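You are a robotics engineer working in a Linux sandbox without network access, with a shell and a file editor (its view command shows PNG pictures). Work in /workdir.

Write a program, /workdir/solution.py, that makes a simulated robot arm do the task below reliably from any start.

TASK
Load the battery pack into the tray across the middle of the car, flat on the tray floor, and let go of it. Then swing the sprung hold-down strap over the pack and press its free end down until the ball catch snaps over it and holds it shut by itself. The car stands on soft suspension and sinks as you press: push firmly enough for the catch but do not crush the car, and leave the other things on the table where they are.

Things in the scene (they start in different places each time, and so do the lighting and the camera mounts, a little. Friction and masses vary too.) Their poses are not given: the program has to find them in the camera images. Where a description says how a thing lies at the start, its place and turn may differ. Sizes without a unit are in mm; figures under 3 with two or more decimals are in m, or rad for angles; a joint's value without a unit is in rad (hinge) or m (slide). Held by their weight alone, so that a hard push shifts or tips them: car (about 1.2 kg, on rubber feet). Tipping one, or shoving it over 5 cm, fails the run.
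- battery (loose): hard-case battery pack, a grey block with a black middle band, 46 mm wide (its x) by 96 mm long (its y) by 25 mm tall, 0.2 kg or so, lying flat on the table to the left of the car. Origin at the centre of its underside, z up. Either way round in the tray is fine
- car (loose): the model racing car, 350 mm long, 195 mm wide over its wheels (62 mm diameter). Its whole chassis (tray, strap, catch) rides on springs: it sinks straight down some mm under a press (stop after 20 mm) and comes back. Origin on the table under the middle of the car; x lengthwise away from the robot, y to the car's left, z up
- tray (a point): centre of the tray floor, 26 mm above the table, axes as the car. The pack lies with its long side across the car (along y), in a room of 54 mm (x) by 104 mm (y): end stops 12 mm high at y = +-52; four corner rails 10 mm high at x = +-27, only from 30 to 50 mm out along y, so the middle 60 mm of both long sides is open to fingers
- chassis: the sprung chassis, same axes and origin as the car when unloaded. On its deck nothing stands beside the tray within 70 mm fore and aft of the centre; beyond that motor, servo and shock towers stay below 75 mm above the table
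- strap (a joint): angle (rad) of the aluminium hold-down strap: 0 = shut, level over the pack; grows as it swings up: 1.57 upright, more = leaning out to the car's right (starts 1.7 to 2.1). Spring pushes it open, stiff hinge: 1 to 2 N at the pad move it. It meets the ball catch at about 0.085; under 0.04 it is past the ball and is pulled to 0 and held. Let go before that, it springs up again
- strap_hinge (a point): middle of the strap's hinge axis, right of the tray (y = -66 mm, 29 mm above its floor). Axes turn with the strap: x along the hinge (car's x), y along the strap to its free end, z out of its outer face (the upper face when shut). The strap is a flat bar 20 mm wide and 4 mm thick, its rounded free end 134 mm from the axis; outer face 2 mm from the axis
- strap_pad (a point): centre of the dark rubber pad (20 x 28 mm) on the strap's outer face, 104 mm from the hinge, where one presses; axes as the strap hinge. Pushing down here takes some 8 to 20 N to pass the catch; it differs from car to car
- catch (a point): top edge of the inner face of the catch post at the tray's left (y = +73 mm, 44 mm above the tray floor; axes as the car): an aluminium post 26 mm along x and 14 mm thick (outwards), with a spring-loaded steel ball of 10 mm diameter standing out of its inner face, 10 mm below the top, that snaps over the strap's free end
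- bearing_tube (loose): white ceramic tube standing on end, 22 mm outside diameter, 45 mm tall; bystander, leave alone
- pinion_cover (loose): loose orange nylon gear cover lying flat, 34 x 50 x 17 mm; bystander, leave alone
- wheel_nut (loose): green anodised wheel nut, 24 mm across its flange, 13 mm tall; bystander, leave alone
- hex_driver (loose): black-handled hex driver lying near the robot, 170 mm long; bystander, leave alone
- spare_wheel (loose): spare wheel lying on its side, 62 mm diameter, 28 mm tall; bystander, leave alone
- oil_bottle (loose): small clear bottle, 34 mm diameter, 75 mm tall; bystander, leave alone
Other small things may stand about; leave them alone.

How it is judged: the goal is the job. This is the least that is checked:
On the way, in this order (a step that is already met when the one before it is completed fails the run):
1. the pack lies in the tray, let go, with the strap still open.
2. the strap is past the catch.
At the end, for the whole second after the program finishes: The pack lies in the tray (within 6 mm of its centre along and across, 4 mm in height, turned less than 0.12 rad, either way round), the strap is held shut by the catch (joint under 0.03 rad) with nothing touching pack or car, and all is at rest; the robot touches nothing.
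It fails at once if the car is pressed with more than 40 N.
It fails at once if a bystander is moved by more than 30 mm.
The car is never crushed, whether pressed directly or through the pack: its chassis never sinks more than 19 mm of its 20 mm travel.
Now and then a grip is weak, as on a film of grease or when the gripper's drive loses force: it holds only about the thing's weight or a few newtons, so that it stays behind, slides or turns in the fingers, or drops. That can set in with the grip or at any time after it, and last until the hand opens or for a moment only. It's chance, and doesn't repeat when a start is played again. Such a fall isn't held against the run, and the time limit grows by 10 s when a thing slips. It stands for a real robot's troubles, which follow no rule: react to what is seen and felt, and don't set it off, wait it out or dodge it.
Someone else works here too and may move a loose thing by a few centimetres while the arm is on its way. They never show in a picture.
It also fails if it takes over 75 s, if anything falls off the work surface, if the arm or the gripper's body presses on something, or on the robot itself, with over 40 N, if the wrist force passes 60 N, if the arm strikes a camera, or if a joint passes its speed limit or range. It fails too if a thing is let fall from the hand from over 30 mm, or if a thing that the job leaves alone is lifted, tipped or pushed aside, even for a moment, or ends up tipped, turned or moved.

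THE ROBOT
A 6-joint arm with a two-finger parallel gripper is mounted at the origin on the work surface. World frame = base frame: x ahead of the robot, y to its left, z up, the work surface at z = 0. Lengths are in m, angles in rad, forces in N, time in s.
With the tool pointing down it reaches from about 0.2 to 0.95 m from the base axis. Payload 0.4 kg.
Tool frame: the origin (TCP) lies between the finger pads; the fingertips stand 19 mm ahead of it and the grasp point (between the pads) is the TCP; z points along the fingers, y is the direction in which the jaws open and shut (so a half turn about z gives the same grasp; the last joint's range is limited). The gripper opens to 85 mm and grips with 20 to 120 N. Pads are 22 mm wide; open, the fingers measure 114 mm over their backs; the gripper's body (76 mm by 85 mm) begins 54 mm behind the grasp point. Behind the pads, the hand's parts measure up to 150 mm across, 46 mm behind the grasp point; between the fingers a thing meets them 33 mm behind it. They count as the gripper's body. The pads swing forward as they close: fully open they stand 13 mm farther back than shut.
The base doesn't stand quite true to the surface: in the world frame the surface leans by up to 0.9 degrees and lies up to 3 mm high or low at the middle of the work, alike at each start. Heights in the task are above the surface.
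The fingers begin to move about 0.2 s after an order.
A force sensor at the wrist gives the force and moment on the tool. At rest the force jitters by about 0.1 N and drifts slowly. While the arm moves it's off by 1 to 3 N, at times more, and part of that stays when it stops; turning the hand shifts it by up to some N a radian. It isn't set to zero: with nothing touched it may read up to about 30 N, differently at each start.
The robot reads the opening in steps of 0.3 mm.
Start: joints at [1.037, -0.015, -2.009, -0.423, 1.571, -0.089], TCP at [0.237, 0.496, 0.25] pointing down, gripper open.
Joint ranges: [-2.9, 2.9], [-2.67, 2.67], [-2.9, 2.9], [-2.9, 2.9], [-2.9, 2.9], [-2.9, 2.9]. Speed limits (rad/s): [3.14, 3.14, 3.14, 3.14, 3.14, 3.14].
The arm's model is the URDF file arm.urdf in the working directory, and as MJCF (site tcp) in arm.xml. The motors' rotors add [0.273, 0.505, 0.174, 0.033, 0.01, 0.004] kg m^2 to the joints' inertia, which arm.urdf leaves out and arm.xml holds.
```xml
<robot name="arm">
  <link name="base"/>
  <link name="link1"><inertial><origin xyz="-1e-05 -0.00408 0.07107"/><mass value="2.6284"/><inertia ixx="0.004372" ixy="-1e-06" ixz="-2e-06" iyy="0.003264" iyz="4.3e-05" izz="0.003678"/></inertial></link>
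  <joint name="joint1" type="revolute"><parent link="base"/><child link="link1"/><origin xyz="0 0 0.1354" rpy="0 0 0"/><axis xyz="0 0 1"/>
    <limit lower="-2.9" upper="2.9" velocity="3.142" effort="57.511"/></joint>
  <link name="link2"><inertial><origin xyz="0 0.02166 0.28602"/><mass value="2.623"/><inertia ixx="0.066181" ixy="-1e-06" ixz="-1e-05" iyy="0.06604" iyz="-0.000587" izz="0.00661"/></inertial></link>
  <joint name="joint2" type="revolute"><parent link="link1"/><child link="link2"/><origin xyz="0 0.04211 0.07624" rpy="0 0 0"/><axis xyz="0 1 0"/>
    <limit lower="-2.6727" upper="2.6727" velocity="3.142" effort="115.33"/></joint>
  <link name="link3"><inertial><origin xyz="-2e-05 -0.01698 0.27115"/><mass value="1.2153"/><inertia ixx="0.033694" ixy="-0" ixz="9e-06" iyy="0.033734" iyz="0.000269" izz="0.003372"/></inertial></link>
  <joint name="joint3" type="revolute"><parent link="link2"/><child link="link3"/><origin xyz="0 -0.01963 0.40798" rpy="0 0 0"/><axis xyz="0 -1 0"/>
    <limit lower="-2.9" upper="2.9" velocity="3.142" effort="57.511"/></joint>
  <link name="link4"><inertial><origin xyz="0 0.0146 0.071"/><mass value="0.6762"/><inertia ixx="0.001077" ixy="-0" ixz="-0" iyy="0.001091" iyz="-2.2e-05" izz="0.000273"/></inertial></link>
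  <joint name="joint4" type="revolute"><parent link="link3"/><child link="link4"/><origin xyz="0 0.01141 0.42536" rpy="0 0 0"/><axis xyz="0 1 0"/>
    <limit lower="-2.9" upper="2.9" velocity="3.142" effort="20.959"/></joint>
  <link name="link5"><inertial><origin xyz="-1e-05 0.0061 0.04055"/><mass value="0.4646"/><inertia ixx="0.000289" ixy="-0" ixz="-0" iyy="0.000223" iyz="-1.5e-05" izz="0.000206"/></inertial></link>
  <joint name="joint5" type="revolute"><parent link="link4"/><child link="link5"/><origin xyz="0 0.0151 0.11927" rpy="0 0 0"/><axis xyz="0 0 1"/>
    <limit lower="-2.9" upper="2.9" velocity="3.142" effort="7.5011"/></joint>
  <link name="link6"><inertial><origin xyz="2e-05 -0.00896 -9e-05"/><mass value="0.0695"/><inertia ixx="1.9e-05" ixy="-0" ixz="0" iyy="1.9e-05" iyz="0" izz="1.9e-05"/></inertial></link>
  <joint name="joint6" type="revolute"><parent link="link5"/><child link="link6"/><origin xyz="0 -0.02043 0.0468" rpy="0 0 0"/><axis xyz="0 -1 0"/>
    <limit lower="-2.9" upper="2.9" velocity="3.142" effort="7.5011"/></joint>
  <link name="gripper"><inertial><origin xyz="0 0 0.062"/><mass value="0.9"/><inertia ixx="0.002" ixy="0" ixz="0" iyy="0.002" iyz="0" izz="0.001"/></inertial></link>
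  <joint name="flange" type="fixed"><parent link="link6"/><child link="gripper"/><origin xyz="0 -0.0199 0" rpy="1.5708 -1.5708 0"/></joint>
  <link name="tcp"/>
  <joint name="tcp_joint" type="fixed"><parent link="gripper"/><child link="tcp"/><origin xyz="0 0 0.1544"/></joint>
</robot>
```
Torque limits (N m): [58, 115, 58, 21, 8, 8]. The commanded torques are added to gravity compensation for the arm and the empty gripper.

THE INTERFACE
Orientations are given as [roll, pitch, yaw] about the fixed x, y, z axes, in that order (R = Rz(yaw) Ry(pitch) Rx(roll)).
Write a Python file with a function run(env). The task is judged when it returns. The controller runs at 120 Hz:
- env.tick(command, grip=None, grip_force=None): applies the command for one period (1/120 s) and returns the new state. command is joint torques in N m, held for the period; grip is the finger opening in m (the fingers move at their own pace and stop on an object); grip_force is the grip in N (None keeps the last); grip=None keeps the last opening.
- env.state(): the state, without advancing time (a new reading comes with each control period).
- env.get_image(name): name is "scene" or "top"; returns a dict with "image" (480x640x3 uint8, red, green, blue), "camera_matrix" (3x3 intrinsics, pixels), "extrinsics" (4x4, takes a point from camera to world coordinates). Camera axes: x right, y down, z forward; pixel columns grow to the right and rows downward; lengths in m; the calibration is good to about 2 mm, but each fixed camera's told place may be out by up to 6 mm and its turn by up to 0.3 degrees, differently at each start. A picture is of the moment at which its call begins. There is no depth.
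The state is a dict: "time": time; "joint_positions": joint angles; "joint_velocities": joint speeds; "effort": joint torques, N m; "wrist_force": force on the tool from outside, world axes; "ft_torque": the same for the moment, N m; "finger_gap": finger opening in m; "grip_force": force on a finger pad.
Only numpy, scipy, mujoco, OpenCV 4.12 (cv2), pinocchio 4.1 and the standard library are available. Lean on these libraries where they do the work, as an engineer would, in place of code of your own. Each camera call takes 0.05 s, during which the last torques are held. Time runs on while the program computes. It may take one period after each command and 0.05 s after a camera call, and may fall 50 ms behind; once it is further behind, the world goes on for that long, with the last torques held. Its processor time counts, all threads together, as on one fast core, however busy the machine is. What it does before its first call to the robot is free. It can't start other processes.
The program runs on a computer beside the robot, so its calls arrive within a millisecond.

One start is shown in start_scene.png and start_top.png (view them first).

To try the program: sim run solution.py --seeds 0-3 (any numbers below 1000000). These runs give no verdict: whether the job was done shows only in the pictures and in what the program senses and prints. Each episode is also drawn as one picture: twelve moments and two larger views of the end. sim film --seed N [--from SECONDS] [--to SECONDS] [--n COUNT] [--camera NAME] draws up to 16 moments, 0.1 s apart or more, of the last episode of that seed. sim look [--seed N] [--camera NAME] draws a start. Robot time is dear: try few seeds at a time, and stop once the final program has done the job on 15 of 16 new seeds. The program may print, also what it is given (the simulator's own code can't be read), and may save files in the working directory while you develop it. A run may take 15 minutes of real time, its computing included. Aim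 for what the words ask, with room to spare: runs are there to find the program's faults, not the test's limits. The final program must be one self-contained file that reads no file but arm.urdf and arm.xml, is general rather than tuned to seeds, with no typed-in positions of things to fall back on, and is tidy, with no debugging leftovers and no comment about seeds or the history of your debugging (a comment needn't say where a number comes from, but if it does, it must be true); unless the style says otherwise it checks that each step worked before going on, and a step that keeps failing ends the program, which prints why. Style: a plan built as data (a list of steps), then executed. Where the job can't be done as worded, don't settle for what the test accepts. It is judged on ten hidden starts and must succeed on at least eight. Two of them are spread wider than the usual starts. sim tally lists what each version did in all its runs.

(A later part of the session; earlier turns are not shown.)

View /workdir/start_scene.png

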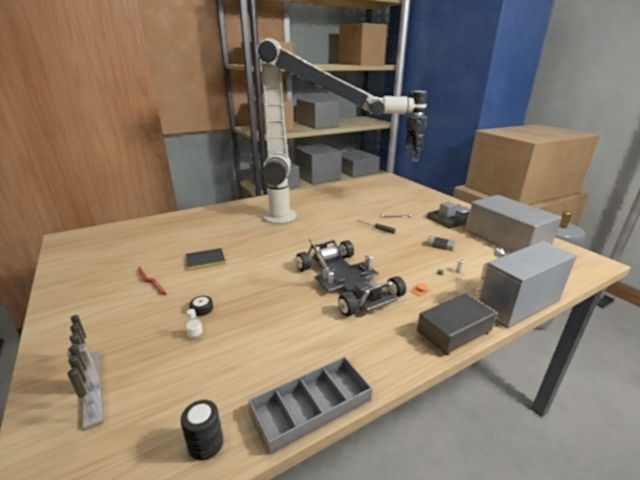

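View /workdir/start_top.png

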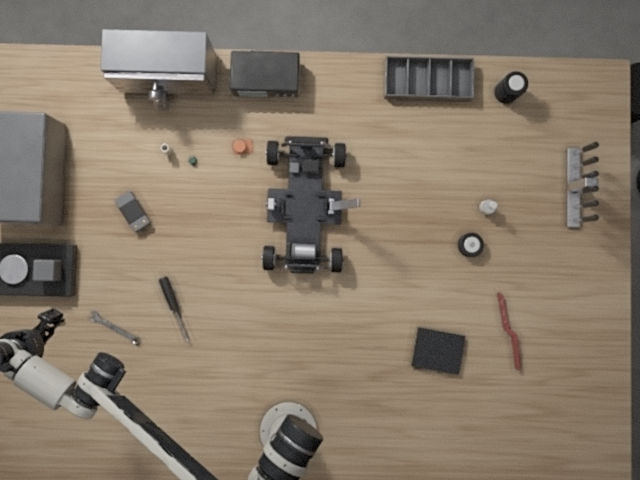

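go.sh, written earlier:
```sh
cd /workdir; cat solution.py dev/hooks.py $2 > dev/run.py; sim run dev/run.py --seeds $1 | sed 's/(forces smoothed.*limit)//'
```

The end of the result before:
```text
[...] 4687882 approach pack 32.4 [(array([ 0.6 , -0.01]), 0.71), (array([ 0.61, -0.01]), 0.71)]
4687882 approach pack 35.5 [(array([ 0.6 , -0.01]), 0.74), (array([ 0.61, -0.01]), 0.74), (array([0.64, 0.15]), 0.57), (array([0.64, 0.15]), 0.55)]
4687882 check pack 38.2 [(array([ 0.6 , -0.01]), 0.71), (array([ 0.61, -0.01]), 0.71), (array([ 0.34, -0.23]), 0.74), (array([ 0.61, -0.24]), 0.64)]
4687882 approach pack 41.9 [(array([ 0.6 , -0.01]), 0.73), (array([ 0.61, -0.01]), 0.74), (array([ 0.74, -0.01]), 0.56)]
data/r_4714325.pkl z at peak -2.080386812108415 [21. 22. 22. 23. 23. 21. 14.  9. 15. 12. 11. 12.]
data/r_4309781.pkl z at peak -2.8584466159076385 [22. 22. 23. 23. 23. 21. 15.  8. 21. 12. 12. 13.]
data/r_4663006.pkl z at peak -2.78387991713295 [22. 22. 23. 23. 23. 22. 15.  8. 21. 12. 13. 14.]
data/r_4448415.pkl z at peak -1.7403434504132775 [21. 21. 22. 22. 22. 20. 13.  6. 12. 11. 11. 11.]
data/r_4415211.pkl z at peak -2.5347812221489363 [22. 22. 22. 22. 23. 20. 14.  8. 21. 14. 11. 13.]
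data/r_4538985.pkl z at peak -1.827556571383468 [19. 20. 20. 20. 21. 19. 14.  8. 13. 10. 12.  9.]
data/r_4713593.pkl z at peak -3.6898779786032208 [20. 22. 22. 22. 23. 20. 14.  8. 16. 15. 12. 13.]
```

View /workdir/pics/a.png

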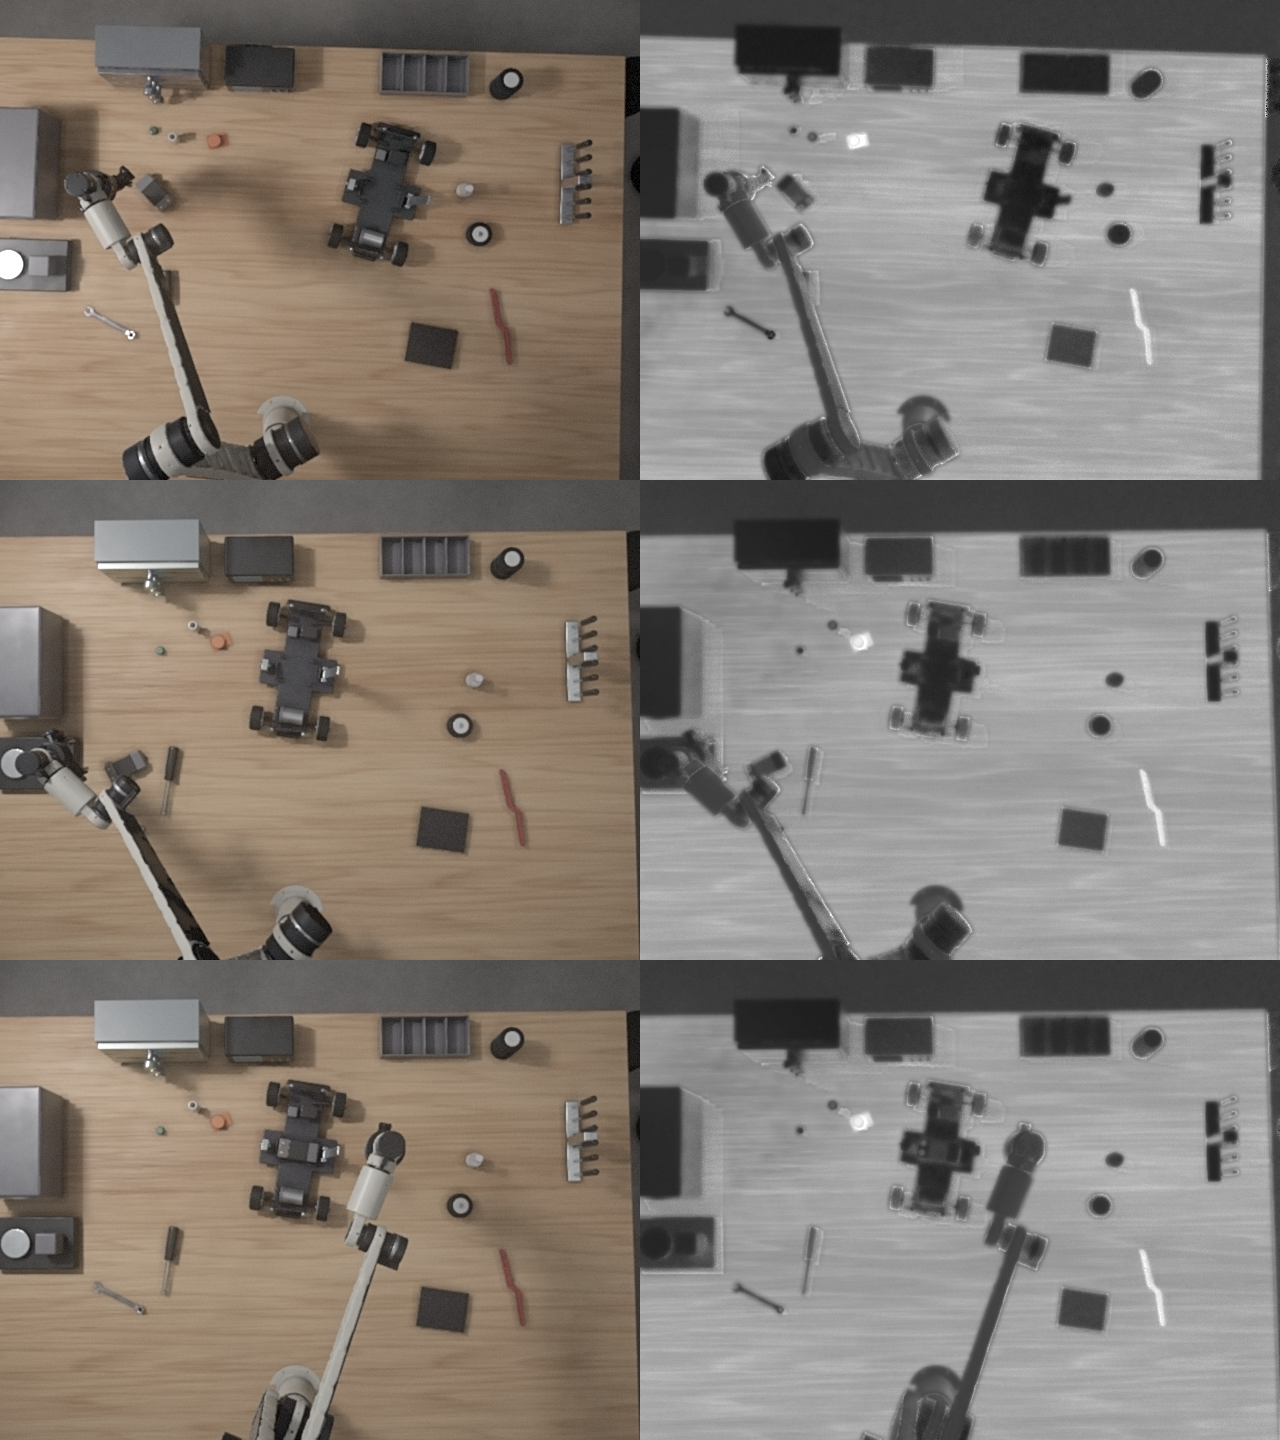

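```bash
cd /workdir; PYTHONPATH=dev python3 - <<'E'
from ed import Ed
e=Ed('solution.py')
e.cut("def grey_spots(","    for offset in grid",'''def grey_spots(top, height, step):
    """Points in the arm's reach, on a level plane, where no wood shows."""
    points = grid(np.arange(0.2, 0.85, step), np.arange(-0.5, 0.6, step), [height])
''')
e.rep("(light < 0.9) & (tint < 0.6)","(light < 0.9) & (tint < 0.7)")
e.cut("def spot_pack(","def pack_score",'''def pack_likeness(top, poses):
    """About 1 where a dark band lies between two grey ends that stand out from the ground."""
    face = grid([-15, 0, 15], [-37, -19, 19, 37], [12.5])
    around = np.vstack([grid([-34, 34], [-38, 38], [6]), grid([-17, 17], [-58, 58], [6])])
    light, tint = top.sample(poses, face * MM)
    around_light, around_tint = top.sample(poses, around * MM)
    light = light.reshape(-1, 3, 4)
    ends, band = light[..., [0, 3]], light[..., [1, 2]]
    banded = np.tanh(6 * (1 - band / ends).min((1, 2))).clip(0)
    even = band.min((1, 2)) / band.max((1, 2)) * ends.min((1, 2)) / ends.mean((1, 2))
    end_tint = tint.reshape(-1, 3, 4)[..., [0, 3]].mean((1, 2))
    darker = 1 - around_light / ends.min((1, 2))[:, None]
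    bounded = np.maximum(4 * (around_tint - end_tint[:, None]), 5 * darker).clip(0, 1).mean(1)
    grey = (4 * (0.85 - end_tint)).clip(0, 1)
    return banded * even * bounded ** 2 * grey


def spot_pack(top, points, idle):
    """The few likeliest rough poses of a pack centred on one of points."""
    found = []
    for yaw in np.linspace(0, np.pi, 24, endpoint=False):
        found.append(best_of(lambda poses: pack_likeness(top, poses), level_poses(points, yaw)))
        idle()
    return [pose for _, pose in sorted(found, key=lambda result: -result[0])[:3]]


''')
e.cut("    def pack(self, car)","\n        def lying_at",'''    def unhidden(self, points):
        """Those points that the arm does not hide from the top camera."""
        top = self.views["top"]
        mask = np.zeros(top.features.shape[:2], np.uint8)
        joints = np.rint(top.project(np.eye(4), self.arm.joint_places())).astype(np.int32)
        cv2.polylines(mask, [joints], False, 1, thickness=30)
        cv2.circle(mask, joints[3].tolist(), 42, 1, cv2.FILLED)   # the fourth joint's motor
        column, row = np.rint(top.project(np.eye(4), points)).astype(int).T
        return points[mask[row.clip(0, 479), column.clip(0, 639)] == 0]

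    def pack_from_above(self, near):
        """Level pose of the pack in the top picture, looked for first around near."""
        top, idle = self.views["top"], self.arm.tick
        points = self.unhidden(grey_spots(top, 2 * PACK_HALF[2], 5 * MM)) - PACK_HALF[2] * EZ
        regions = [(points, 0.4)]
        if near is not None:
            regions.insert(0, (points[np.linalg.norm(points - near[:3, 3], axis=1) < 0.1], 0.25))
        for region, enough in regions:
            if len(region):
                fits = [search(pack_score(top, pose), pose, [3 * MM, 3 * MM, 0, 0, 0, 0.1], idle)
                        for pose in spot_pack(top, region, idle)]
                fits = [fit for fit in fits if fit[0] > 0.45 and pack_likeness(top, fit[1]) > enough]
                if fits:
                    return highest(fits)[1]
        raise StepFailed("the pack is not to be seen lying face up")

    def pack(self, car, near=None):
        """Pose of the pack, lying on the table or anywhere on the car."""
        (top, scene), idle = self.views.values(), self.arm.tick
        pose = self.pack_from_above(near)
''')
e.rep("    def inverse(self",'''    def joint_places(self):
        self.forward(self.state["joint_positions"])
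        return self.data.xanchor.copy()

    def inverse(self''')
e.rep("        self.locate_car()\n        self.pack = self.eyes.pack(self.car)","        self.locate_car()\n        self.pack = self.eyes.pack(self.car, self.pack)")
e.save()
h=Ed('dev/hooks.py');h.rep("hand=j.arm.pose,","hand=j.arm.pose,q=j.arm.state['joint_positions'],");h.save()
o=Ed('dev/off.py')
o.rep("class A:\n    def tick(s):pass\n",'''class Env:
    def state(s): return dict(joint_positions=np.array([1.037,-.015,-2.009,-.423,1.571,-.089]),finger_gap=0,wrist_force=np.zeros(3))
class A(Arm):
    def __init__(s,hand=None):
        Arm.__init__(s,Env())
        if hand is not None:
            q=s.q_goal;d,w=difference(s.goal,hand)
            for u in np.linspace(0,1,15): q=s.inverse(placed(frame(turn=u*w)@s.goal,s.goal[:3,3]+u*d),q)
            s.state['joint_positions']=q
    def tick(s):pass
''');o.rep("Eyes(None,A())","Eyes(None,A(a['hand']))");o.save()
E
cat > dev/d.py <<'E'
from off import *
for f,D in runs(int(sys.argv[1])):
    o=[]
    for e,s in looks(D):
        if s['step'] not in('survey','approach pack','check pack'): continue
        top=e.views['top'];P=e.unhidden(grey_spots(top,.025,.005))-.0125*EZ;r=[]
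        for i in range(2):
            F=[search(pack_score(top,p),p,[.003,.003,0,0,0,.1],e.arm.tick) for p in spot_pack(top,P,e.arm.tick)]
            l,sc,p=highest([(pack_likeness(top,p)[0],sc,p) for sc,p in F]);P=P[np.linalg.norm(P-p[:3,3],axis=1)>.03];r.append('%.2f/%.2f'%(l,sc))
        o.append(s['step'][0]+' '+r[0]+' ('+r[1]+')')
    print(f[7:14],*o,sep=' | ')
E
OMP_NUM_THREADS=1 python3 dev/d.py 99
```

```text
4516133 | s 0.81/0.92 (0.33/0.72) | a 0.47/0.92 (0.19/0.68) | a 0.34/0.90 (0.20/0.66) | a 0.37/0.90 (0.22/0.66) | c 0.76/0.93 (0.29/0.68)
4344097 | s 0.88/0.88 (0.41/0.59) | a 0.81/0.89 (0.42/0.64) | c 0.86/0.93 (0.53/0.65)
4355138 | s 0.86/0.85 (0.46/0.81) | a 0.89/0.86 (0.32/0.78) | c 0.87/0.90 (0.45/0.82)
4589551 | s 0.77/0.89 (0.26/0.69) | a 0.79/0.88 (0.18/0.68) | a 0.52/0.93 (0.29/0.42) | c 0.84/0.87 (0.27/0.70)
4459139 | s 0.81/0.91 (0.43/0.65) | a 0.68/0.89 (0.46/0.66) | a 0.70/0.87 (0.42/0.67) | c 0.71/0.94 (0.41/0.66)
4442346 | s 0.87/0.91 (0.48/0.66) | a 0.77/0.92 (0.42/0.64) | c 0.79/0.97 (0.36/0.65)
4714325 | s 0.85/0.79 (0.20/0.37) | a 0.78/0.82 (0.12/0.55) | c 0.77/0.90 (0.15/0.47)
4309781 | s 0.79/0.85 (0.39/0.65) | a 0.60/0.85 (0.27/0.62) | c 0.82/0.93 (0.36/0.63)
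4663006 | s 0.85/0.96 (0.23/0.69) | a 0.41/0.94 (0.20/0.63) | c 0.84/0.94 (0.24/0.64)
4448415 | s 0.79/0.80 (0.40/0.63) | a 0.49/0.82 (0.35/0.66) | a 0.45/0.81 (0.38/0.65) | a 0.58/0.82 (0.33/0.66) | c 0.86/1.04 (0.45/0.63)
4415211 | s 0.83/0.93 (0.41/0.64) | a 0.53/0.92 (0.38/0.65) | c 0.74/0.80 (0.43/0.62)
4538985 | s 0.84/0.81 (0.32/0.62) | a 0.84/0.82 (0.30/0.68) | c 0.83/0.95 (0.06/0.56)
4713593 | s 0.81/0.86 (0.53/0.76) | a 0.44/0.71 (0.40/0.82) | a 0.82/0.87 (0.53/0.76) | a 0.53/0.83 (0.46/0.71) | a 0.82/0.86 (0.56/0.75) | a 0.52/0.82 (0.44/0.72) | c 0.78/0.91 (0.57/0.72)
4687882 | s 0.82/0.86 (0.39/0.56) | a 0.33/0.56 (0.35/0.76) | a 0.79/0.83 (0.34/0.56) | a 0.50/0.81 (0.26/0.56) | c 0.79/0.71 (0.35/0.53) | a 0.87/0.71 (0.41/0.56) | a 0.85/0.74 (0.09/0.54) | c 0.82/0.71 (0.40/0.55) | a 0.87/0.73 (0.33/0.55)
```

```bash
cd /workdir; PYTHONPATH=dev python3 - <<'E'
from ed import Ed
e=Ed('solution.py')
e.rep('''def pack_likeness(top, poses):
    """About 1 where a dark band lies between two grey ends that stand out from the ground."""''','''def at_car(car, poses):
    """Whether a pack at each of poses could be touching the car."""
    points = apply(np.linalg.inv(car), poses[..., :3, 3].reshape(-1, 3))
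    return np.all(abs(points[:, :2]) < (AHEAD_OF_CAR, BESIDE_CAR), axis=1)


def pack_likeness(top, poses, car):
    """About 1 where a dark band lies between two grey ends, with wood or dark car around."""''')
e.rep("    darker = 1 - around_light / ends.min((1, 2))[:, None]\n","    darker = (1 - around_light / ends.min((1, 2))[:, None]) * at_car(car, poses)[:, None]\n")
e.rep("def spot_pack(top, points, idle)","def spot_pack(top, points, car, idle)")
e.rep("pack_likeness(top, poses), level_poses(points, yaw)))","pack_likeness(top, poses, car),\n                             level_poses(points, yaw)))")
e.cut("        regions = [(points","        raise StepFailed(\"the pack is not to be seen",'''        regions = [(points, 0.3)]
        if near is not None:
            close = np.linalg.norm(points - near[:3, 3], axis=1) < 0.1
            regions = [(points[close], 0.25), (points, 0.5)]
        for region, enough in regions:
            fits = [search(pack_score(top, pose), pose, [3 * MM, 3 * MM, 0, 0, 0, 0.1], idle)
                    for pose in (spot_pack(top, region, car, idle) if len(region) else [])]
            fits = [(score * pack_likeness(top, pose, car)[0], pose) for score, pose in fits]
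            if fits and highest(fits)[0] > enough:
                return highest(fits)[1]
''')
e.rep("def pack_from_above(self, near)","def pack_from_above(self, car, near)");e.rep("self.pack_from_above(near)","self.pack_from_above(car, near)")
e.rep("        x, y, _ = (np.linalg.inv(car) @ pose)[:3, 3]\n        if abs(x) > 0.22 or abs(y) > BESIDE_CAR:","        if not at_car(car, pose)[0]:")
e.rep("BESIDE_CAR = 150 * MM     # from the car's centre line to where the pack is clear of it\n","BESIDE_CAR = 150 * MM     # from the car's centre to where the pack is clear of it\nAHEAD_OF_CAR = 220 * MM\n")
e.rep("            knuckles = self.eyes.views[\"top\"].along_ray(before[:3, 3] + 0.115 * EY, 0.16)","            left = np.cross(EZ, before[:3, 3]) / np.linalg.norm(before[:2, 3])\n            knuckles = self.eyes.views[\"top\"].along_ray(before[:3, 3] + 0.135 * left, 0.16)")
e.save()
E
sed -i "s/spot_pack(top,P,/spot_pack(top,P,car,/;s/pack_likeness(top,p)\[0\],sc/pack_likeness(top,p,car)[0]*sc,sc/;s/top=e.views\['top'\];/top=e.views['top'];car=e.car(s['car']);/;s/'%.2f\/%.2f'%(l,sc)/'%.2f'%l+(' %d,%d'%tuple(p[:2,3]*100) if i and l>.18 else '')/" dev/d.py;  OMP_NUM_THREADS=1 python3 dev/d.py 99
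```

```text
4516133 | s 0.74 (0.24 48,-13) | a 0.44 (0.13) | a 0.30 (0.13) | a 0.33 (0.15) | c 0.71 (0.20 48,-13)
4344097 | s 0.77 (0.13) | a 0.72 (0.23 51,-19) | c 0.80 (0.34 51,-19)
4355138 | s 0.74 (0.37 44,-15) | a 0.76 (0.25 44,-15) | c 0.78 (0.37 44,-15)
4589551 | s 0.69 (0.18) | a 0.71 (0.16) | a 0.48 (0.12) | c 0.74 (0.19 45,-10)
4459139 | s 0.73 (0.28 46,-2) | a 0.61 (0.31 45,-2) | a 0.61 (0.28 45,-2) | c 0.67 (0.27 45,-2)
4442346 | s 0.79 (0.32 40,-16) | a 0.72 (0.27 40,-16) | c 0.77 (0.23 40,-16)
4714325 | s 0.67 (0.08) | a 0.64 (0.07) | c 0.69 (0.07)
4309781 | s 0.68 (0.25 45,4) | a 0.51 (0.17) | c 0.77 (0.23 45,4)
4663006 | s 0.82 (0.16) | a 0.38 (0.12) | c 0.79 (0.15)
4448415 | s 0.63 (0.25 37,-6) | a 0.40 (0.23 36,-6) | a 0.36 (0.25 36,-6) | a 0.47 (0.22 36,-5) | c 0.89 (0.29 36,-5)
4415211 | s 0.77 (0.26 40,2) | a 0.49 (0.24 41,2) | c 0.59 (0.27 41,2)
4538985 | s 0.68 (0.20 38,-9) | a 0.69 (0.20 38,-11) | c 0.79 (0.20 38,-11)
4713593 | s 0.70 (0.41 43,-20) | a 0.33 (0.31 43,-20) | a 0.71 (0.40 43,-20) | a 0.45 (0.33 43,-20) | a 0.71 (0.42 43,-20) | a 0.43 (0.32 43,-20) | c 0.71 (0.41 43,-20)
4687882 | s 0.70 (0.22 46,1) | a 0.18 (0.27 36,42) | a 0.65 (0.19 45,0) | a 0.41 (0.15) | c 0.56 (0.18 45,0) | a 0.62 (0.23 46,1) | a 0.63 (0.12) | c 0.58 (0.22 45,1) | a 0.64 (0.18 45,0)
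```

```bash
cd /workdir; PYTHONPATH=dev python3 - <<'E'
from ed import Ed
e=Ed('solution.py')
e.rep("        regions = [(points, 0.3)]\n        if near is not None:\n","        if near is None:\n            regions = [(points[apply(np.linalg.inv(car), points)[:, 1] > 0.08], 0.25)]\n        else:\n")
e.rep('"""Level pose of the pack in the top picture, looked for first around near."""','''"""Level pose of the pack in the top picture.

        At first it is looked for left of the car; later around near, and
        failing that anywhere, where it takes a better match to be believed.
        """''')
e.cut("        weakened = arm.move(over_tray","        require(not weakened",'''
        def must_halt():
            if self.holds_pack():
                self.pack = self.below_hand()
            return arm.grip_is_weak() and self.leftward(arm.goal) > BESIDE_CAR + 50 * MM

        weakened = arm.move(over_tray, 0.25, must_halt, braking=0.25, bow=self.clearest_bow(over_tray))
''')
e.rep("    def tray_pose(",'''    def below_hand(self):
        """Where to look for the pack if it leaves the fingers now."""
        return at_height(self.arm.goal @ np.linalg.inv(GRASP), PACK_HALF[2])

    def tray_pose(''')
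e.rep("        self.pack = at_height(self.arm.goal @ np.linalg.inv(GRASP), PACK_HALF[2])\n","")
e.rep("        resting = self.car","        self.pack = self.below_hand()\n        resting = self.car")
e.rep("Give up the present grip; the pack is then looked for below the hand.","Give up the present grip, setting the pack down first if it is held.")
e.rep("# where the pack was last seen lying","# where the pack was last seen, or is expected, to lie")
e.save()
E
cat > dev/inj.py <<'E'

_run2=run
def run(env):
    modes=open('data/modes').read().split(); m=modes[0]; open('data/modes','w').write(' '.join(modes[1:])); print('INJECT',m)
    kind,val=m.split(':'); val=float(val); st={'t':None,'g':False}
    class W:
        state=staticmethod(env.state); get_image=staticmethod(env.get_image)
        def tick(s,c,g,f):
            j=_J[0]; t=j.arm.state['time']
            if st['t'] is None and ((kind=='drop' and _cur[0]=='carry pack' and j.leftward(j.arm.goal)<val) or (kind=='late' and _cur[0]=='seat pack' and j.arm.goal[2,3]<val)): st['t']=t
            if st['t'] is not None and t<st['t']+.25: g=.0465
            return env.tick(c,g,f)
    i=[s.name for s in PLAN].index('grasp pack'); old=PLAN[i].action
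    def gp(job):
        if not st['g']:
            st['g']=True
            if kind=='off': job.pack=job.pack@frame(val*EY)
            if kind=='pitch': job.pack=job.pack@frame(turn=val*EX)
        old(job)
    PLAN[i]=PLAN[i]._replace(action=gp)
    _run2(W())
E
echo "drop:0.3 drop:0.22 drop:0.15 drop:0.08 late:0.2 off:0.008 off:-0.02 pitch:0.3" > data/modes; for s in 10 13 14 15 16 17 18 19; do bash dev/go.sh $s dev/inj.py | grep -v -e printed -e ' calibrate' -e '^1 run' -e 'check strap ball'; done
```

```text
seed 10: ran (51.43 s)
  peaks : {'wrist_N': 24.2, 'joint_speed': 0.59}
    INJECT drop:0.3
    13.2 approach pack pack [-147.3  547.3  -26.3] mm [  0.    0.  -30.7] deg d=1
    'carry pack' failed: the grip went weak
    23.6 approach pack pack [-51.2 132.3 -26.8] mm [  0.   -0.  -25.1] deg d=41
    32.9 seat pack car [ 577.3 -230.9    1. ] dz -0.3
    36.9 check pack [ 1.6  1.1 -0.5] mm [ 0.   0.  -1.3] deg
    45.5 press strap ball 5.4 low -8.1 peak 23.7 side 8.3
    Done: the pack is in the tray and the strap is latched
    id 4713593 t 50.1 maxdt 0.058
seed 10 drawn, picture: /workdir/pics/film_33_10.png
seed 13: ran (54.56 s)
  peaks : {'wrist_N': 22.01, 'joint_speed': 0.55}; upsets: ['battery was moved 32 mm at 1.7 s']
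    INJECT drop:0.22
    14.2 approach pack pack [-300.1  385.1  -23.6] mm [ 0.   0.  35.7] deg d=38
    'carry pack' failed: the pack has left the fingers
    23.3 approach pack pack [-15.1  63.4 -27.1] mm [-0.  -0.   5.3] deg d=0
    'approach pack' failed: the pack is not to be seen lying face up
    29.0 approach pack pack [-68.7 151.5 -25.6] mm [0.  0.  1.9] deg d=0
    36.8 seat pack car [600.3 -12.    1.1] dz -0.1
    40.8 check pack [ 1.2 -0.1  0.3] mm [0.  0.  1.1] deg
    49.2 press strap ball 6.1 low -6.8 peak 22.2 side 7.9
    Done: the pack is in the tray and the strap is latched
    id 4687882 t 53.3 maxdt 0.058
seed 13 drawn, picture: /workdir/pics/film_34_13.png
seed 14: ran (52.83 s)
  peaks : {'wrist_N': 19.79, 'joint_speed': 0.6}
    INJECT drop:0.15
    14.3 approach pack pack [227.2 520.6 -26.9] mm [ 0.   0.  75.5] deg d=6
    'carry pack' failed: the pack has left the fingers
    26.8 approach pack pack [-1.6 12.5  5. ] mm [ 9.1  0.1 15.3] deg d=34
    34.7 seat pack car [ 533.5 -208.8    1.9] dz -0.2
    38.8 check pack [ 1.1  0.5 -1.1] mm [0.  0.  0.4] deg
    47.0 press strap ball 5.0 low -5.7 peak 19.8 side 6.9
    Done: the pack is in the tray and the strap is latched
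    id 4655253 t 51.5 maxdt 0.058
seed 14 drawn, picture: /workdir/pics/film_35_14.png
seed 15: ran (45.48 s)
  peaks : {'wrist_N': 18.37, 'joint_speed': 0.6}
    INJECT drop:0.08
    12.7 approach pack pack [-194.6  393.5  -24. ] mm [  0.    0.  -25.4] deg d=5
    'carry pack' failed: the pack has left the fingers
    19.9 approach pack pack [ -0.5   0.8 -27.5] mm [-0.  -0.  -0.1] deg d=0
    'approach pack' failed: the move would pass a joint's range
    28.4 approach pack pack [5.  2.4 2.4] mm [-1.5 -9.7  1. ] deg d=1
    31.1 check pack [4.5 3.3 1.7] mm [0.  0.  0.7] deg
    39.2 press strap ball 5.3 low -4.7 peak 18.0 side 6.0
    Done: the pack is in the tray and the strap is latched
    id 4419032 t 44.2 maxdt 0.058
seed 15 drawn, picture: /workdir/pics/film_36_15.png
seed 16: ran (46.01 s)
  peaks : {'wrist_N': 18.3, 'joint_speed': 0.6}; upsets: ['battery was moved 20 mm at 2.1 s']
    INJECT late:0.2
    13.7 approach pack pack [152.  357.3 -29.2] mm [ 0.   0.  -8.9] deg d=23
    19.8 seat pack car [483.8 -71.    2.7] dz 59.8
    'seat pack' failed: the pack has left the fingers
    21.2 approach pack pack [ -0.2  -0.  -28.7] mm [-0.  0. -0.] deg d=0
    'approach pack' failed: the move would pass a joint's range
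    29.1 approach pack pack [ 4.4 -0.3 -0.2] mm [0.  0.  0.5] deg d=0
    31.9 check pack [ 4.4 -0.2  0.2] mm [0.  0.  0.5] deg
    39.9 press strap ball 5.1 low -4.4 peak 18.0 side 5.1
    Done: the pack is in the tray and the strap is latched
    id 4453489 t 44.7 maxdt 0.058
seed 16 drawn, picture: /workdir/pics/film_37_16.png
seed 17: ran (55.67 s)
  peaks : {'wrist_N': 14.35, 'joint_speed': 0.6}
    INJECT off:0.008
    14.4 approach pack pack [-132.7  508.6  -25.2] mm [ 0.   0.  69.4] deg d=12
    22.8 seat pack car [ 619.2 -243.3    0.5] dz 11.2
    26.8 check pack [ 0.5 -6.5  4.9] mm [-9.3 -3.2  0.5] deg
    'check pack' failed: the pack does not lie flat in the tray
    29.9 approach pack pack [ 0.1 -7.4  4.7] mm [-9.3 -3.2  1.3] deg d=0
    37.7 seat pack car [ 619.1 -243.4    0.5] dz 0.6
    41.7 check pack [ 0.2 -0.4 -1.4] mm [0.  0.  1.3] deg
    49.5 press strap ball 5.2 low -3.6 peak 14.2 side 5.0
    Done: the pack is in the tray and the strap is latched
    id 4722775 t 54.4 maxdt 0.058
seed 17 drawn, picture: /workdir/pics/film_38_17.png
seed 18: ran (64.0 s)
  peaks : {'wrist_N': 14.49, 'joint_speed': 0.62}; upsets: ['battery was moved 35 mm at 2.0 s']
    INJECT off:-0.02
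    15.6 approach pack pack [-87.  525.3 -24.9] mm [ 0.   0.  76.9] deg d=32
    23.9 seat pack car [ 461.5 -159.2    2.9] dz 12.4
    27.8 check pack [-0.4 19.7  7.3] mm [13.4 -4.8  0.4] deg
    'check pack' failed: the pack does not lie flat in the tray
    32.6 approach pack pack [-0.3 19.6  7.7] mm [14.2 -4.9  0.3] deg d=0
    46.7 seat pack car [ 461.4 -159.     2.9] dz 7.2
    50.7 check pack [-0.  -0.3 -0.7] mm [0.  0.  1.1] deg
    58.5 press strap ball 4.9 low -3.1 peak 14.1 side 4.4
    Done: the pack is in the tray and the strap is latched
    id 4551070 t 62.7 maxdt 0.058
seed 18 drawn, picture: /workdir/pics/film_39_18.png
seed 19: ran (33.88 s)
  peaks : {'wrist_N': 3.23, 'joint_speed': 0.61}
    INJECT pitch:0.3
    14.8 approach pack pack [-126.   455.   -23.6] mm [ 0.   0.  62.9] deg d=0
    'approach pack' failed: the pack is not to be seen lying face up
    21.9 approach pack pack [-127.   451.1  -26.9] mm [ 0.  0. 62.] deg d=0
    'approach pack' failed: the pack is not to be seen lying face up
    28.9 approach pack pack [-127.2  450.3  -26.9] mm [ 0.   0.  63.5] deg d=0
    'approach pack' failed: the pack is not to be seen lying face up
    Stopped: 'approach pack' keeps failing: the pack is not to be seen lying face up
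    id 4679651 t 32.6 maxdt 0.058
seed 19 drawn, picture: /workdir/pics/film_40_19.png
```

```bash
cd /workdir; cat > dev/e.py <<'E'
from off import *
T=[]
for k in sys.argv[1:]:
  D=pickle.load(open(f'data/r_{k}.pkl','rb'));n=0
  for e,s in looks(D):
    if s['step'] in('approach pack','check pack') and n<3:
        n+=1;top=e.views['top'];p=s['pack'];sc,p=search(pack_score(top,p),p,[.003,.003,0,0,0,.05],e.arm.tick);print(k,s['t'],sc,pack_likeness(top,p,s['car']),*[a.round(2).reshape(3,4).tolist() for a in map(np.float64,top.sample(p,grid([-15, 0, 15], [-37, -19, 19, 37], [12.5])*MM))])
        T+=[pc(v,p,45) for v in e.views.values()]
sheet(T,6,'pics/a.png')
E
python3 dev/e.py 4679651 4419032
```

View /workdir/pics/a.png

```text
4679651 13.3417 0.78008914 [0.24] [[1.12, 0.67, 0.51, 0.62], [0.91, 0.6, 0.59, 0.65], [1.17, 0.68, 0.63, 0.82]] [[0.36, 0.04, 0.15, 0.07], [-0.01, 0.04, 0.05, -0.04], [0.4, 0.15, 0.17, 0.05]]
4679651 17.425 0.7927328 [0.73] [[1.06, 0.67, 0.66, 0.9], [0.87, 0.59, 0.67, 0.9], [1.1, 0.61, 0.65, 0.91]] [[0.37, 0.07, 0.03, -0.09], [-0.01, 0.05, -0.01, -0.12], [0.41, 0.18, 0.15, 0.03]]
4679651 20.4083 0.87360775 [0.19] [[1.22, 0.65, 0.5, 0.66], [0.9, 0.65, 0.64, 0.68], [1.06, 0.67, 0.65, 0.82]] [[0.37, 0.07, 0.15, 0.04], [-0.02, 0.03, 0.03, -0.04], [0.43, 0.17, 0.21, 0.03]]
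4419032 11.6917 0.7670183 [0.76] [[1.04, 0.67, 0.64, 0.9], [0.88, 0.65, 0.6, 0.88], [1.1, 0.64, 0.62, 0.88]] [[0.5, 0.13, 0.17, -0.06], [0.01, 0.08, 0.12, -0.09], [0.46, 0.16, 0.21, -0.02]]
4419032 22.475 0.81021166 [0.89] [[0.79, 0.48, 0.48, 0.9], [0.8, 0.47, 0.49, 0.81], [0.78, 0.47, 0.49, 0.91]] [[-0.17, -0.02, 0.03, 0.33], [-0.2, -0.0, 0.01, -0.07], [-0.21, 0.04, 0.01, 0.37]]
4419032 26.825 0.7188672 [0.85] [[0.92, 0.48, 0.47, 0.78], [0.79, 0.48, 0.46, 0.77], [0.92, 0.49, 0.48, 0.77]] [[0.37, -0.06, -0.01, -0.18], [-0.09, -0.02, 0.01, -0.22], [0.32, -0.06, -0.05, -0.2]]
```

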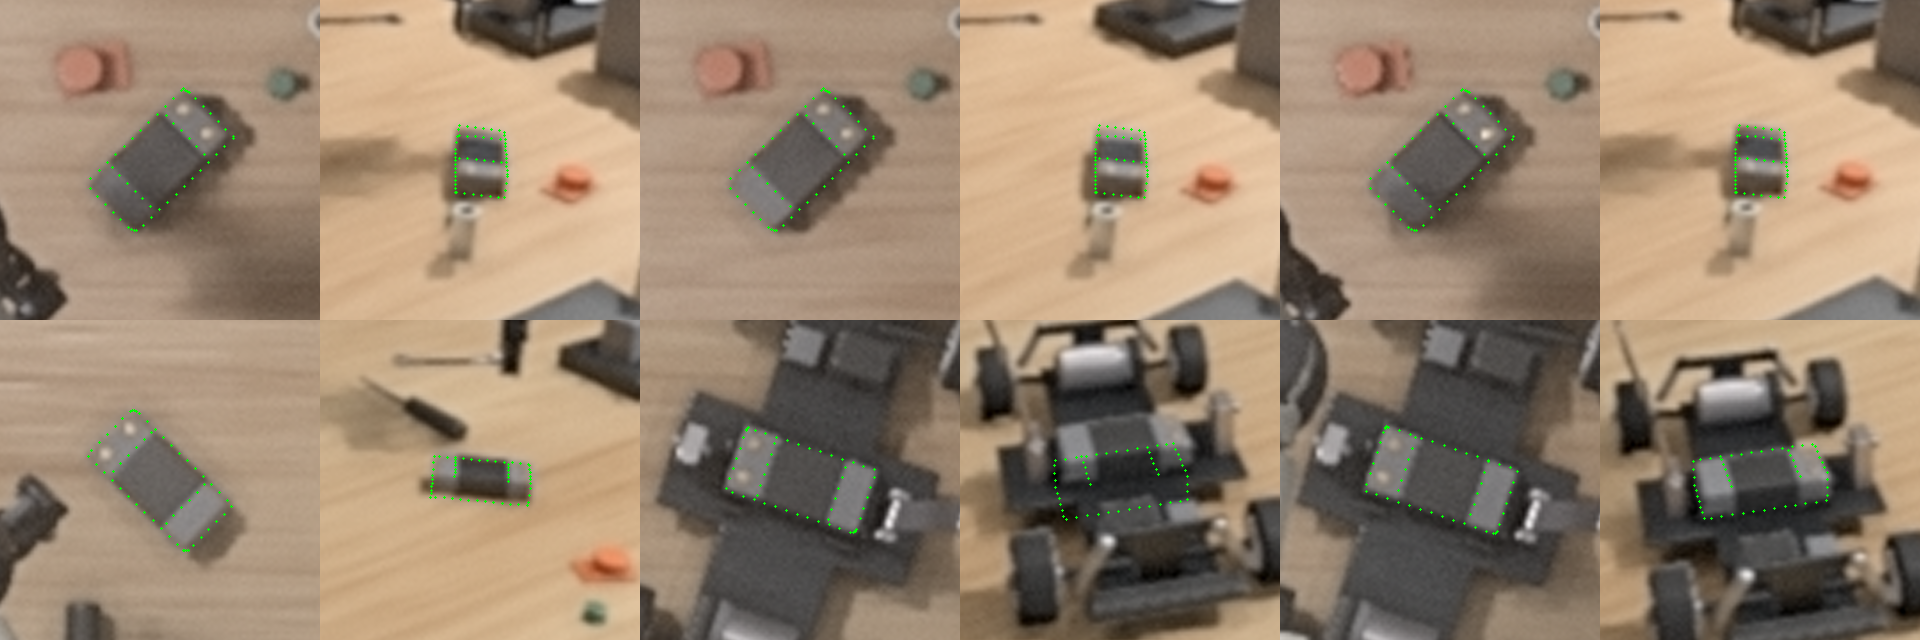

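```bash
cd /workdir; PYTHONPATH=dev python3 - <<'E'
from ed import Ed
e=Ed('solution.py')
e.rep("(1 - band / ends).min((1, 2))","(1 - band / ends).mean(1).min(1)")
e.cut('        """Level pose of the pack in the top picture.',"    def pack(self",'''        """Level pose of the pack in the top picture.

        At first it is looked for left of the car. Later it is looked for around near,
        then by its edges alone, as a shadow may spoil its pattern, then anywhere.
        """
        top, idle = self.views["top"], self.arm.tick
        points = self.unhidden(grey_spots(top, 2 * PACK_HALF[2], 5 * MM)) - PACK_HALF[2] * EZ

        def by_pattern(region):
            fits = [search(pack_score(top, pose), pose, [3 * MM, 3 * MM, 0, 0, 0, 0.1], idle)
                    for pose in (spot_pack(top, region, car, idle) if len(region) else [])]
            return [(score * pack_likeness(top, pose, car)[0], pose) for score, pose in fits]

        def by_edges(pose):
            if at_car(car, pose)[0]:
                return []
            return [search(pack_score(top, pose), pose, [5 * MM, 5 * MM, 0, 0, 0, 0.03], idle)]

        if near is None:
            attempts = [(by_pattern, points[apply(np.linalg.inv(car), points)[:, 1] > 0.08], 0.25)]
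        else:
            close = points[np.linalg.norm(points - near[:3, 3], axis=1) < 0.1]
            attempts = [(by_pattern, close, 0.3), (by_edges, near, 0.7), (by_pattern, points, 0.52)]
        for method, where, enough in attempts:
            fits = method(where)
            if fits and highest(fits)[0] > enough:
                return highest(fits)[1]
        raise StepFailed("the pack is not to be seen lying face up")

''')
e.rep("def half_turn_wrap(angle):\n    return (angle + np.pi / 2) % np.pi - np.pi / 2\n",'''def wrap(angle, period=2 * np.pi):
    return (angle + period / 2) % period - period / 2


def bearing(pose):
    return np.arctan2(pose[1, 3], pose[0, 3])


def twist(pose):
    """About how far the last joint is turned from its middle at a tool pose."""
    return wrap(yaw_of(pose) - bearing(pose))
''')
e.rep("        shift, turn = difference(start, pose)\n",'''        shift, turn = difference(start, pose)
        if abs(twist(start) + turn[2] - bearing(pose) + bearing(start)) > np.pi:
            turn *= 1 - 2 * np.pi / np.linalg.norm(turn)   # the long way, round the joint's stop
''')
e.cut('        """pose or its half-turned twin',"    def rise(",'''        """pose or its half-turned twin: the one the wrist reaches with less turning."""
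        options = [option for option in (pose, pose @ HALF_TURN) if abs(twist(option)) < 2.6]
        return min(options, key=lambda option: abs(
            twist(option) + bearing(option) - twist(self.goal) - bearing(self.goal)))

''')
e.rep("            wrist_is_centred = hover[:2, 0] @ before[:2, 3] > 0\n            self.travel(hover if wrist_is_centred else hover @ HALF_TURN)\n","            self.travel(self.arm.nearer_way_round(hover))\n")
e.rep("        return self.arm.nearer_way_round(self.car @ frame(tool) @ HAND_DOWN)","        return placed(self.tray_pose(), apply(self.car, tool[None])[0])")
e.cut("    def seat_pack(","    def release_pack",'''    def seat_pack(self):
        """Lower the pack into the tray until it bears."""
        arm = self.arm
        arm.move(at_height(self.tray_pose(), CARRY_HEIGHT))
        arm.tare()
        blocked = arm.move(self.tray_pose((STOP_HEIGHT + 4 * MM) * EZ), speed=0.045,
                           until=lambda: arm.bumped() or not self.holds_pack())
        require(self.holds_pack(), "the pack has left the fingers")
        require(not blocked, "the pack met something above the tray")
        arm.wait(0.25)
        arm.creep_down(self.tray_pose()[2, 3] - 5 * MM,
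                       lambda: arm.force[2] > TOUCH_FORCE or not self.holds_pack())
        require(self.holds_pack(), "the pack has left the fingers")

''')
e.rep("RAIL_HEIGHT = 10 * MM","STOP_HEIGHT = 12 * MM")
e.cut("        self.missed_tray = False","\n    def survey","")
e.rep("        self.missed_tray = not self.pack_is_seated()\n        require(not self.missed_tray,","        require(self.pack_is_seated(),")
e.cut("        error = np.linalg.inv(self.car @ SEAT)","    def strap_pose",'''        """Whether the pack was seen level and so well centred that no rail can be under it."""
        error = np.linalg.inv(self.car @ SEAT) @ self.pack
        return (np.all(abs(error[:3, 3]) < np.array([3.2, 3.2, 4.5]) * MM)
                and abs(wrap(yaw_of(error), np.pi)) < 0.07 and error[2, 2] > np.cos(0.13))

''')
e.rep('Job.look_from_home, "approach pack", 3','Job.look_from_home, "grasp pack", 5')
e.save()
E
echo "pitch:0.3 drop:0.08 drop:0.19 drop:0.17 drop:0.12 pitch:-0.15" > data/modes; for s in 19 15 20 21 22 23; do bash dev/go.sh $s dev/inj.py | grep -v -e printed -e ' calibrate' -e '^1 run' -e 'check strap ball'; done;  OMP_NUM_THREADS=1 python3 dev/d.py 99
```

```text
seed 19: ran (39.6 s)
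  peaks : {'wrist_N': 25.69, 'joint_speed': 0.55}
    INJECT pitch:0.3
    13.0 approach pack pack [-127.5  450.8  -26.9] mm [ 0.  0. 62.] deg d=5
    21.2 seat pack car [ 581.5 -171.1    1.4] dz 11.0
    25.2 check pack [ 0.5 -1.5 -0.1] mm [0.  0.  0.5] deg
    33.9 press strap ball 5.9 low -8.6 peak 27.3 side 9.2
    Done: the pack is in the tray and the strap is latched
    id 4679651 t 38.3 maxdt 0.058
seed 19 drawn, picture: /workdir/pics/film_41_19.png
seed 15: ran (55.67 s)
  peaks : {'wrist_N': 21.22, 'joint_speed': 0.61}
    INJECT drop:0.08
    12.7 approach pack pack [-194.6  393.4  -23.8] mm [  0.    0.  -25.4] deg d=5
    'carry pack' failed: the pack has left the fingers
    24.3 approach pack pack [3.4 3.1 1.3] mm [-0.  -0.   2.8] deg d=29
    31.9 seat pack car [ 561.7 -186.8    1.5] dz 2.3
    35.9 check pack [ 1.3 -0.   0.8] mm [-1.1 -9.9  0.8] deg
    'check pack' failed: the pack does not lie flat in the tray
    38.9 approach pack pack [ 0.6 -0.1  1.1] mm [0.  0.  0.7] deg d=1
    41.7 check pack [-0.   0.1  0.4] mm [-0.   0.   0.7] deg
    49.9 press strap ball 5.6 low -6.4 peak 21.3 side 6.3
    Done: the pack is in the tray and the strap is latched
    id 4419032 t 54.4 maxdt 0.058
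seed 15 drawn, picture: /workdir/pics/film_42_15.png
seed 20: ran (67.8 s)
  peaks : {'wrist_N': 25.08, 'joint_speed': 0.68}; upsets: ['battery was moved 26 mm at 1.9 s']
    INJECT drop:0.19
    14.5 approach pack pack [-157.4  343.9  -25.8] mm [  0.    0.  -53.5] deg d=29
    'carry pack' failed: the pack has left the fingers
    25.2 approach pack pack [-59.   53.9  -1.3] mm [ 0.   0.  -8.7] deg d=48
    'approach pack' failed: the pack is not to be seen lying face up
    'grasp pack' failed: the grip did not hold
    36.9 approach pack CAR [ 5.9 -0.5  0. ] mm [ 0.  0. -1.] deg pack [-66.1  54.3  -2. ] mm [ 0.   0.  -6.3] deg d=0
    'approach pack' failed: the pack is not to be seen lying face up
    49.6 seat pack car [607.1 -69.3   1.3] dz 2.9
    53.6 check pack [ 0.9 -0.8 -1.2] mm [ 0.   0.  -1.6] deg
    62.3 press strap ball 5.7 low -8.6 peak 25.6 side 8.9
    Done: the pack is in the tray and the strap is latched
    id 4668692 t 66.5 maxdt 0.058
seed 20 drawn, picture: /workdir/pics/film_43_20.png
seed 21: ran (54.58 s)
  peaks : {'wrist_N': 23.49, 'joint_speed': 0.52}
    INJECT drop:0.17
    12.1 approach pack pack [-36.7 283.5 -29.5] mm [  0.    0.  -18.1] deg d=10
    'carry pack' failed: the pack has left the fingers
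    23.3 approach pack pack [-49.8   3.8   3.2] mm [ -2.2 -14.8  -0. ] deg d=47
    'grasp pack' failed: the fingers met something on the way down
    29.0 approach pack pack [-52.6   4.9  -2.7] mm [0.  0.  1.1] deg d=7
    36.9 seat pack car [530.    4.    2.3] dz -2.4
    40.9 check pack [ 0.7  0.1 -1.6] mm [ 0.   0.  -0.1] deg
    49.4 press strap ball 5.7 low -7.5 peak 23.8 side 7.6
    Done: the pack is in the tray and the strap is latched
    id 4661016 t 53.3 maxdt 0.058
seed 21 drawn, picture: /workdir/pics/film_44_21.png
seed 22: ran (49.18 s)
  peaks : {'wrist_N': 22.61, 'joint_speed': 0.61}
    INJECT drop:0.12
    12.5 approach pack pack [-28.4 324.5 -25.5] mm [ 0.   0.  -7.2] deg d=4
    'carry pack' failed: the pack has left the fingers
    23.8 approach pack pack [-14.   18.8   4.7] mm [ 0.   0.  -3.1] deg d=37
    31.2 seat pack car [627.5 -94.2   0.7] dz 4.1
    35.2 check pack [-0.3  2.1 -1.8] mm [0.  0.  1.4] deg
    43.6 press strap ball 6.1 low -6.8 peak 22.5 side 8.2
    Done: the pack is in the tray and the strap is latched
    id 4385871 t 47.9 maxdt 0.058
seed 22 drawn, picture: /workdir/pics/film_45_22.png
seed 23: ran (46.31 s)
  peaks : {'wrist_N': 13.96, 'joint_speed': 0.54}; upsets: ['battery was moved 27 mm at 1.9 s']
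    INJECT pitch:-0.15
    14.1 approach pack pack [-82.4 487.3 -26.9] mm [ 0.   0.  38.1] deg d=30
    'grasp pack' failed: the grip did not hold
    20.0 approach pack pack [-80.8 488.3 -26.9] mm [ 0.   0.  37.4] deg d=2
    29.1 seat pack car [ 504.8 -104.3    2.4] dz -0.7
    33.1 check pack [ 0.2 -0.  -0. ] mm [0.  0.  0.7] deg
    40.9 press strap ball 5.0 low -2.9 peak 13.6 side 4.4
    Done: the pack is in the tray and the strap is latched
    id 4573387 t 45.0 maxdt 0.058
seed 23 drawn, picture: /workdir/pics/film_46_23.png
4516133 | s 0.75 (0.24 49,-12) | a 0.44 (0.08) | a 0.32 (0.14) | a 0.34 (0.13) | c 0.71 (0.21 48,-13)
4344097 | s 0.77 (0.13) | a 0.72 (0.23 51,-19) | c 0.80 (0.35 51,-19)
4355138 | s 0.74 (0.39 44,-15) | a 0.76 (0.28 44,-15) | c 0.78 (0.38 44,-15)
4589551 | s 0.69 (0.18 45,-11) | a 0.71 (0.17) | a 0.48 (0.16) | c 0.74 (0.22 45,-10)
4459139 | s 0.73 (0.28 46,-2) | a 0.61 (0.31 45,-2) | a 0.61 (0.29 45,-2) | c 0.68 (0.27 45,-2)
4442346 | s 0.79 (0.33 40,-16) | a 0.72 (0.04) | c 0.77 (0.24 40,-16)
4714325 | s 0.68 (0.12) | a 0.65 (0.16) | c 0.69 (0.15)
4309781 | s 0.68 (0.27 45,4) | a 0.51 (0.19 45,4) | c 0.77 (0.26 45,4)
4663006 | s 0.82 (0.20 43,-2) | a 0.39 (0.14) | c 0.79 (0.17)
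4448415 | s 0.64 (0.25 37,-6) | a 0.40 (0.19 36,-5) | a 0.38 (0.25 36,-6) | a 0.48 (0.22 36,-5) | c 0.89 (0.29 36,-5)
4415211 | s 0.77 (0.27 40,2) | a 0.49 (0.26 41,2) | c 0.59 (0.27 41,2)
4538985 | s 0.69 (0.20 38,-9) | a 0.69 (0.21 38,-11) | c 0.79 (0.20 38,-11)
4713593 | s 0.71 (0.41 43,-20) | a 0.72 (0.38 43,-20) | a 0.44 (0.35 43,-20) | a 0.46 (0.41 43,-20) | c 0.71 (0.37 44,-19)
4687882 | s 0.71 (0.23 46,1) | a 0.66 (0.21 45,1) | a 0.69 (0.23 45,1) | a 0.13 (0.11) | a 0.65 (0.21 45,0) | a 0.72 (0.19 45,0) | c 0.63 (0.29 45,1)
4655253 | s 0.72 (0.14) | a 0.70 (0.11) | a 0.66 (0.12) | a 0.75 (0.13) | c 0.80 (0.20 39,-25)
4453489 | s 0.72 (0.23 60,-11) | a 0.70 (0.14) | a 0.69 (0.14) | a 0.84 (0.04) | a 0.90 (0.13) | c 0.94 (0.20 61,-11)
4722775 | s 0.63 (0.33 47,-23) | a 0.57 (0.28 47,-23) | c 0.42 (0.31 47,-23) | a 0.42 (0.32 47,-24) | c 0.72 (0.33 47,-23)
4551070 | s 0.81 (0.34 32,-11) | a 0.81 (0.35 32,-12) | a 0.82 (0.23 32,-11) | c 0.68 (0.29 32,-12) | a 0.72 (0.26 31,-12) | c 0.65 (0.39 31,-12)
4679651 | s 0.53 (0.21 44,-12) | a 0.33 (0.22 44,-13) | c 0.47 (0.23 44,-13)
4419032 | s 0.62 (0.34 42,-13) | a 0.60 (0.38 42,-14) | a 0.69 (0.17) | a 0.68 (0.18 69,-21) | c 0.61 (0.33 42,-13) | a 0.60 (0.28 41,-16) | c 0.64 (0.35 42,-13)
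4668692 | s 0.73 (0.24 45,-8) | a 0.66 (0.31 46,-7) | a 0.57 (0.31 46,-7) | a 0.30 (0.23 46,-7) | a 0.22 (0.27 54,-1) | a 0.59 (0.24 46,-7) | a 0.30 (0.25 54,-1) | a 0.60 (0.12) | c 0.65 (0.08)
4661016 | s 0.67 (0.32 39,4) | a 0.38 (0.26 39,5) | a 0.56 (0.26 39,4) | a 0.71 (0.35 39,4) | a 0.66 (0.34 39,3) | c 0.68 (0.32 39,4)
4385871 | s 0.54 (0.19 48,-11) | a 0.47 (0.20 48,-11) | a 0.45 (0.26 48,-11) | a 0.45 (0.24 48,-11) | c 0.72 (0.22 48,-11)
4573387 | s 0.78 (0.19 36,-7) | a 0.74 (0.13) | a 0.55 (0.14) | a 0.48 (0.13) | c 0.86 (0.14)
```

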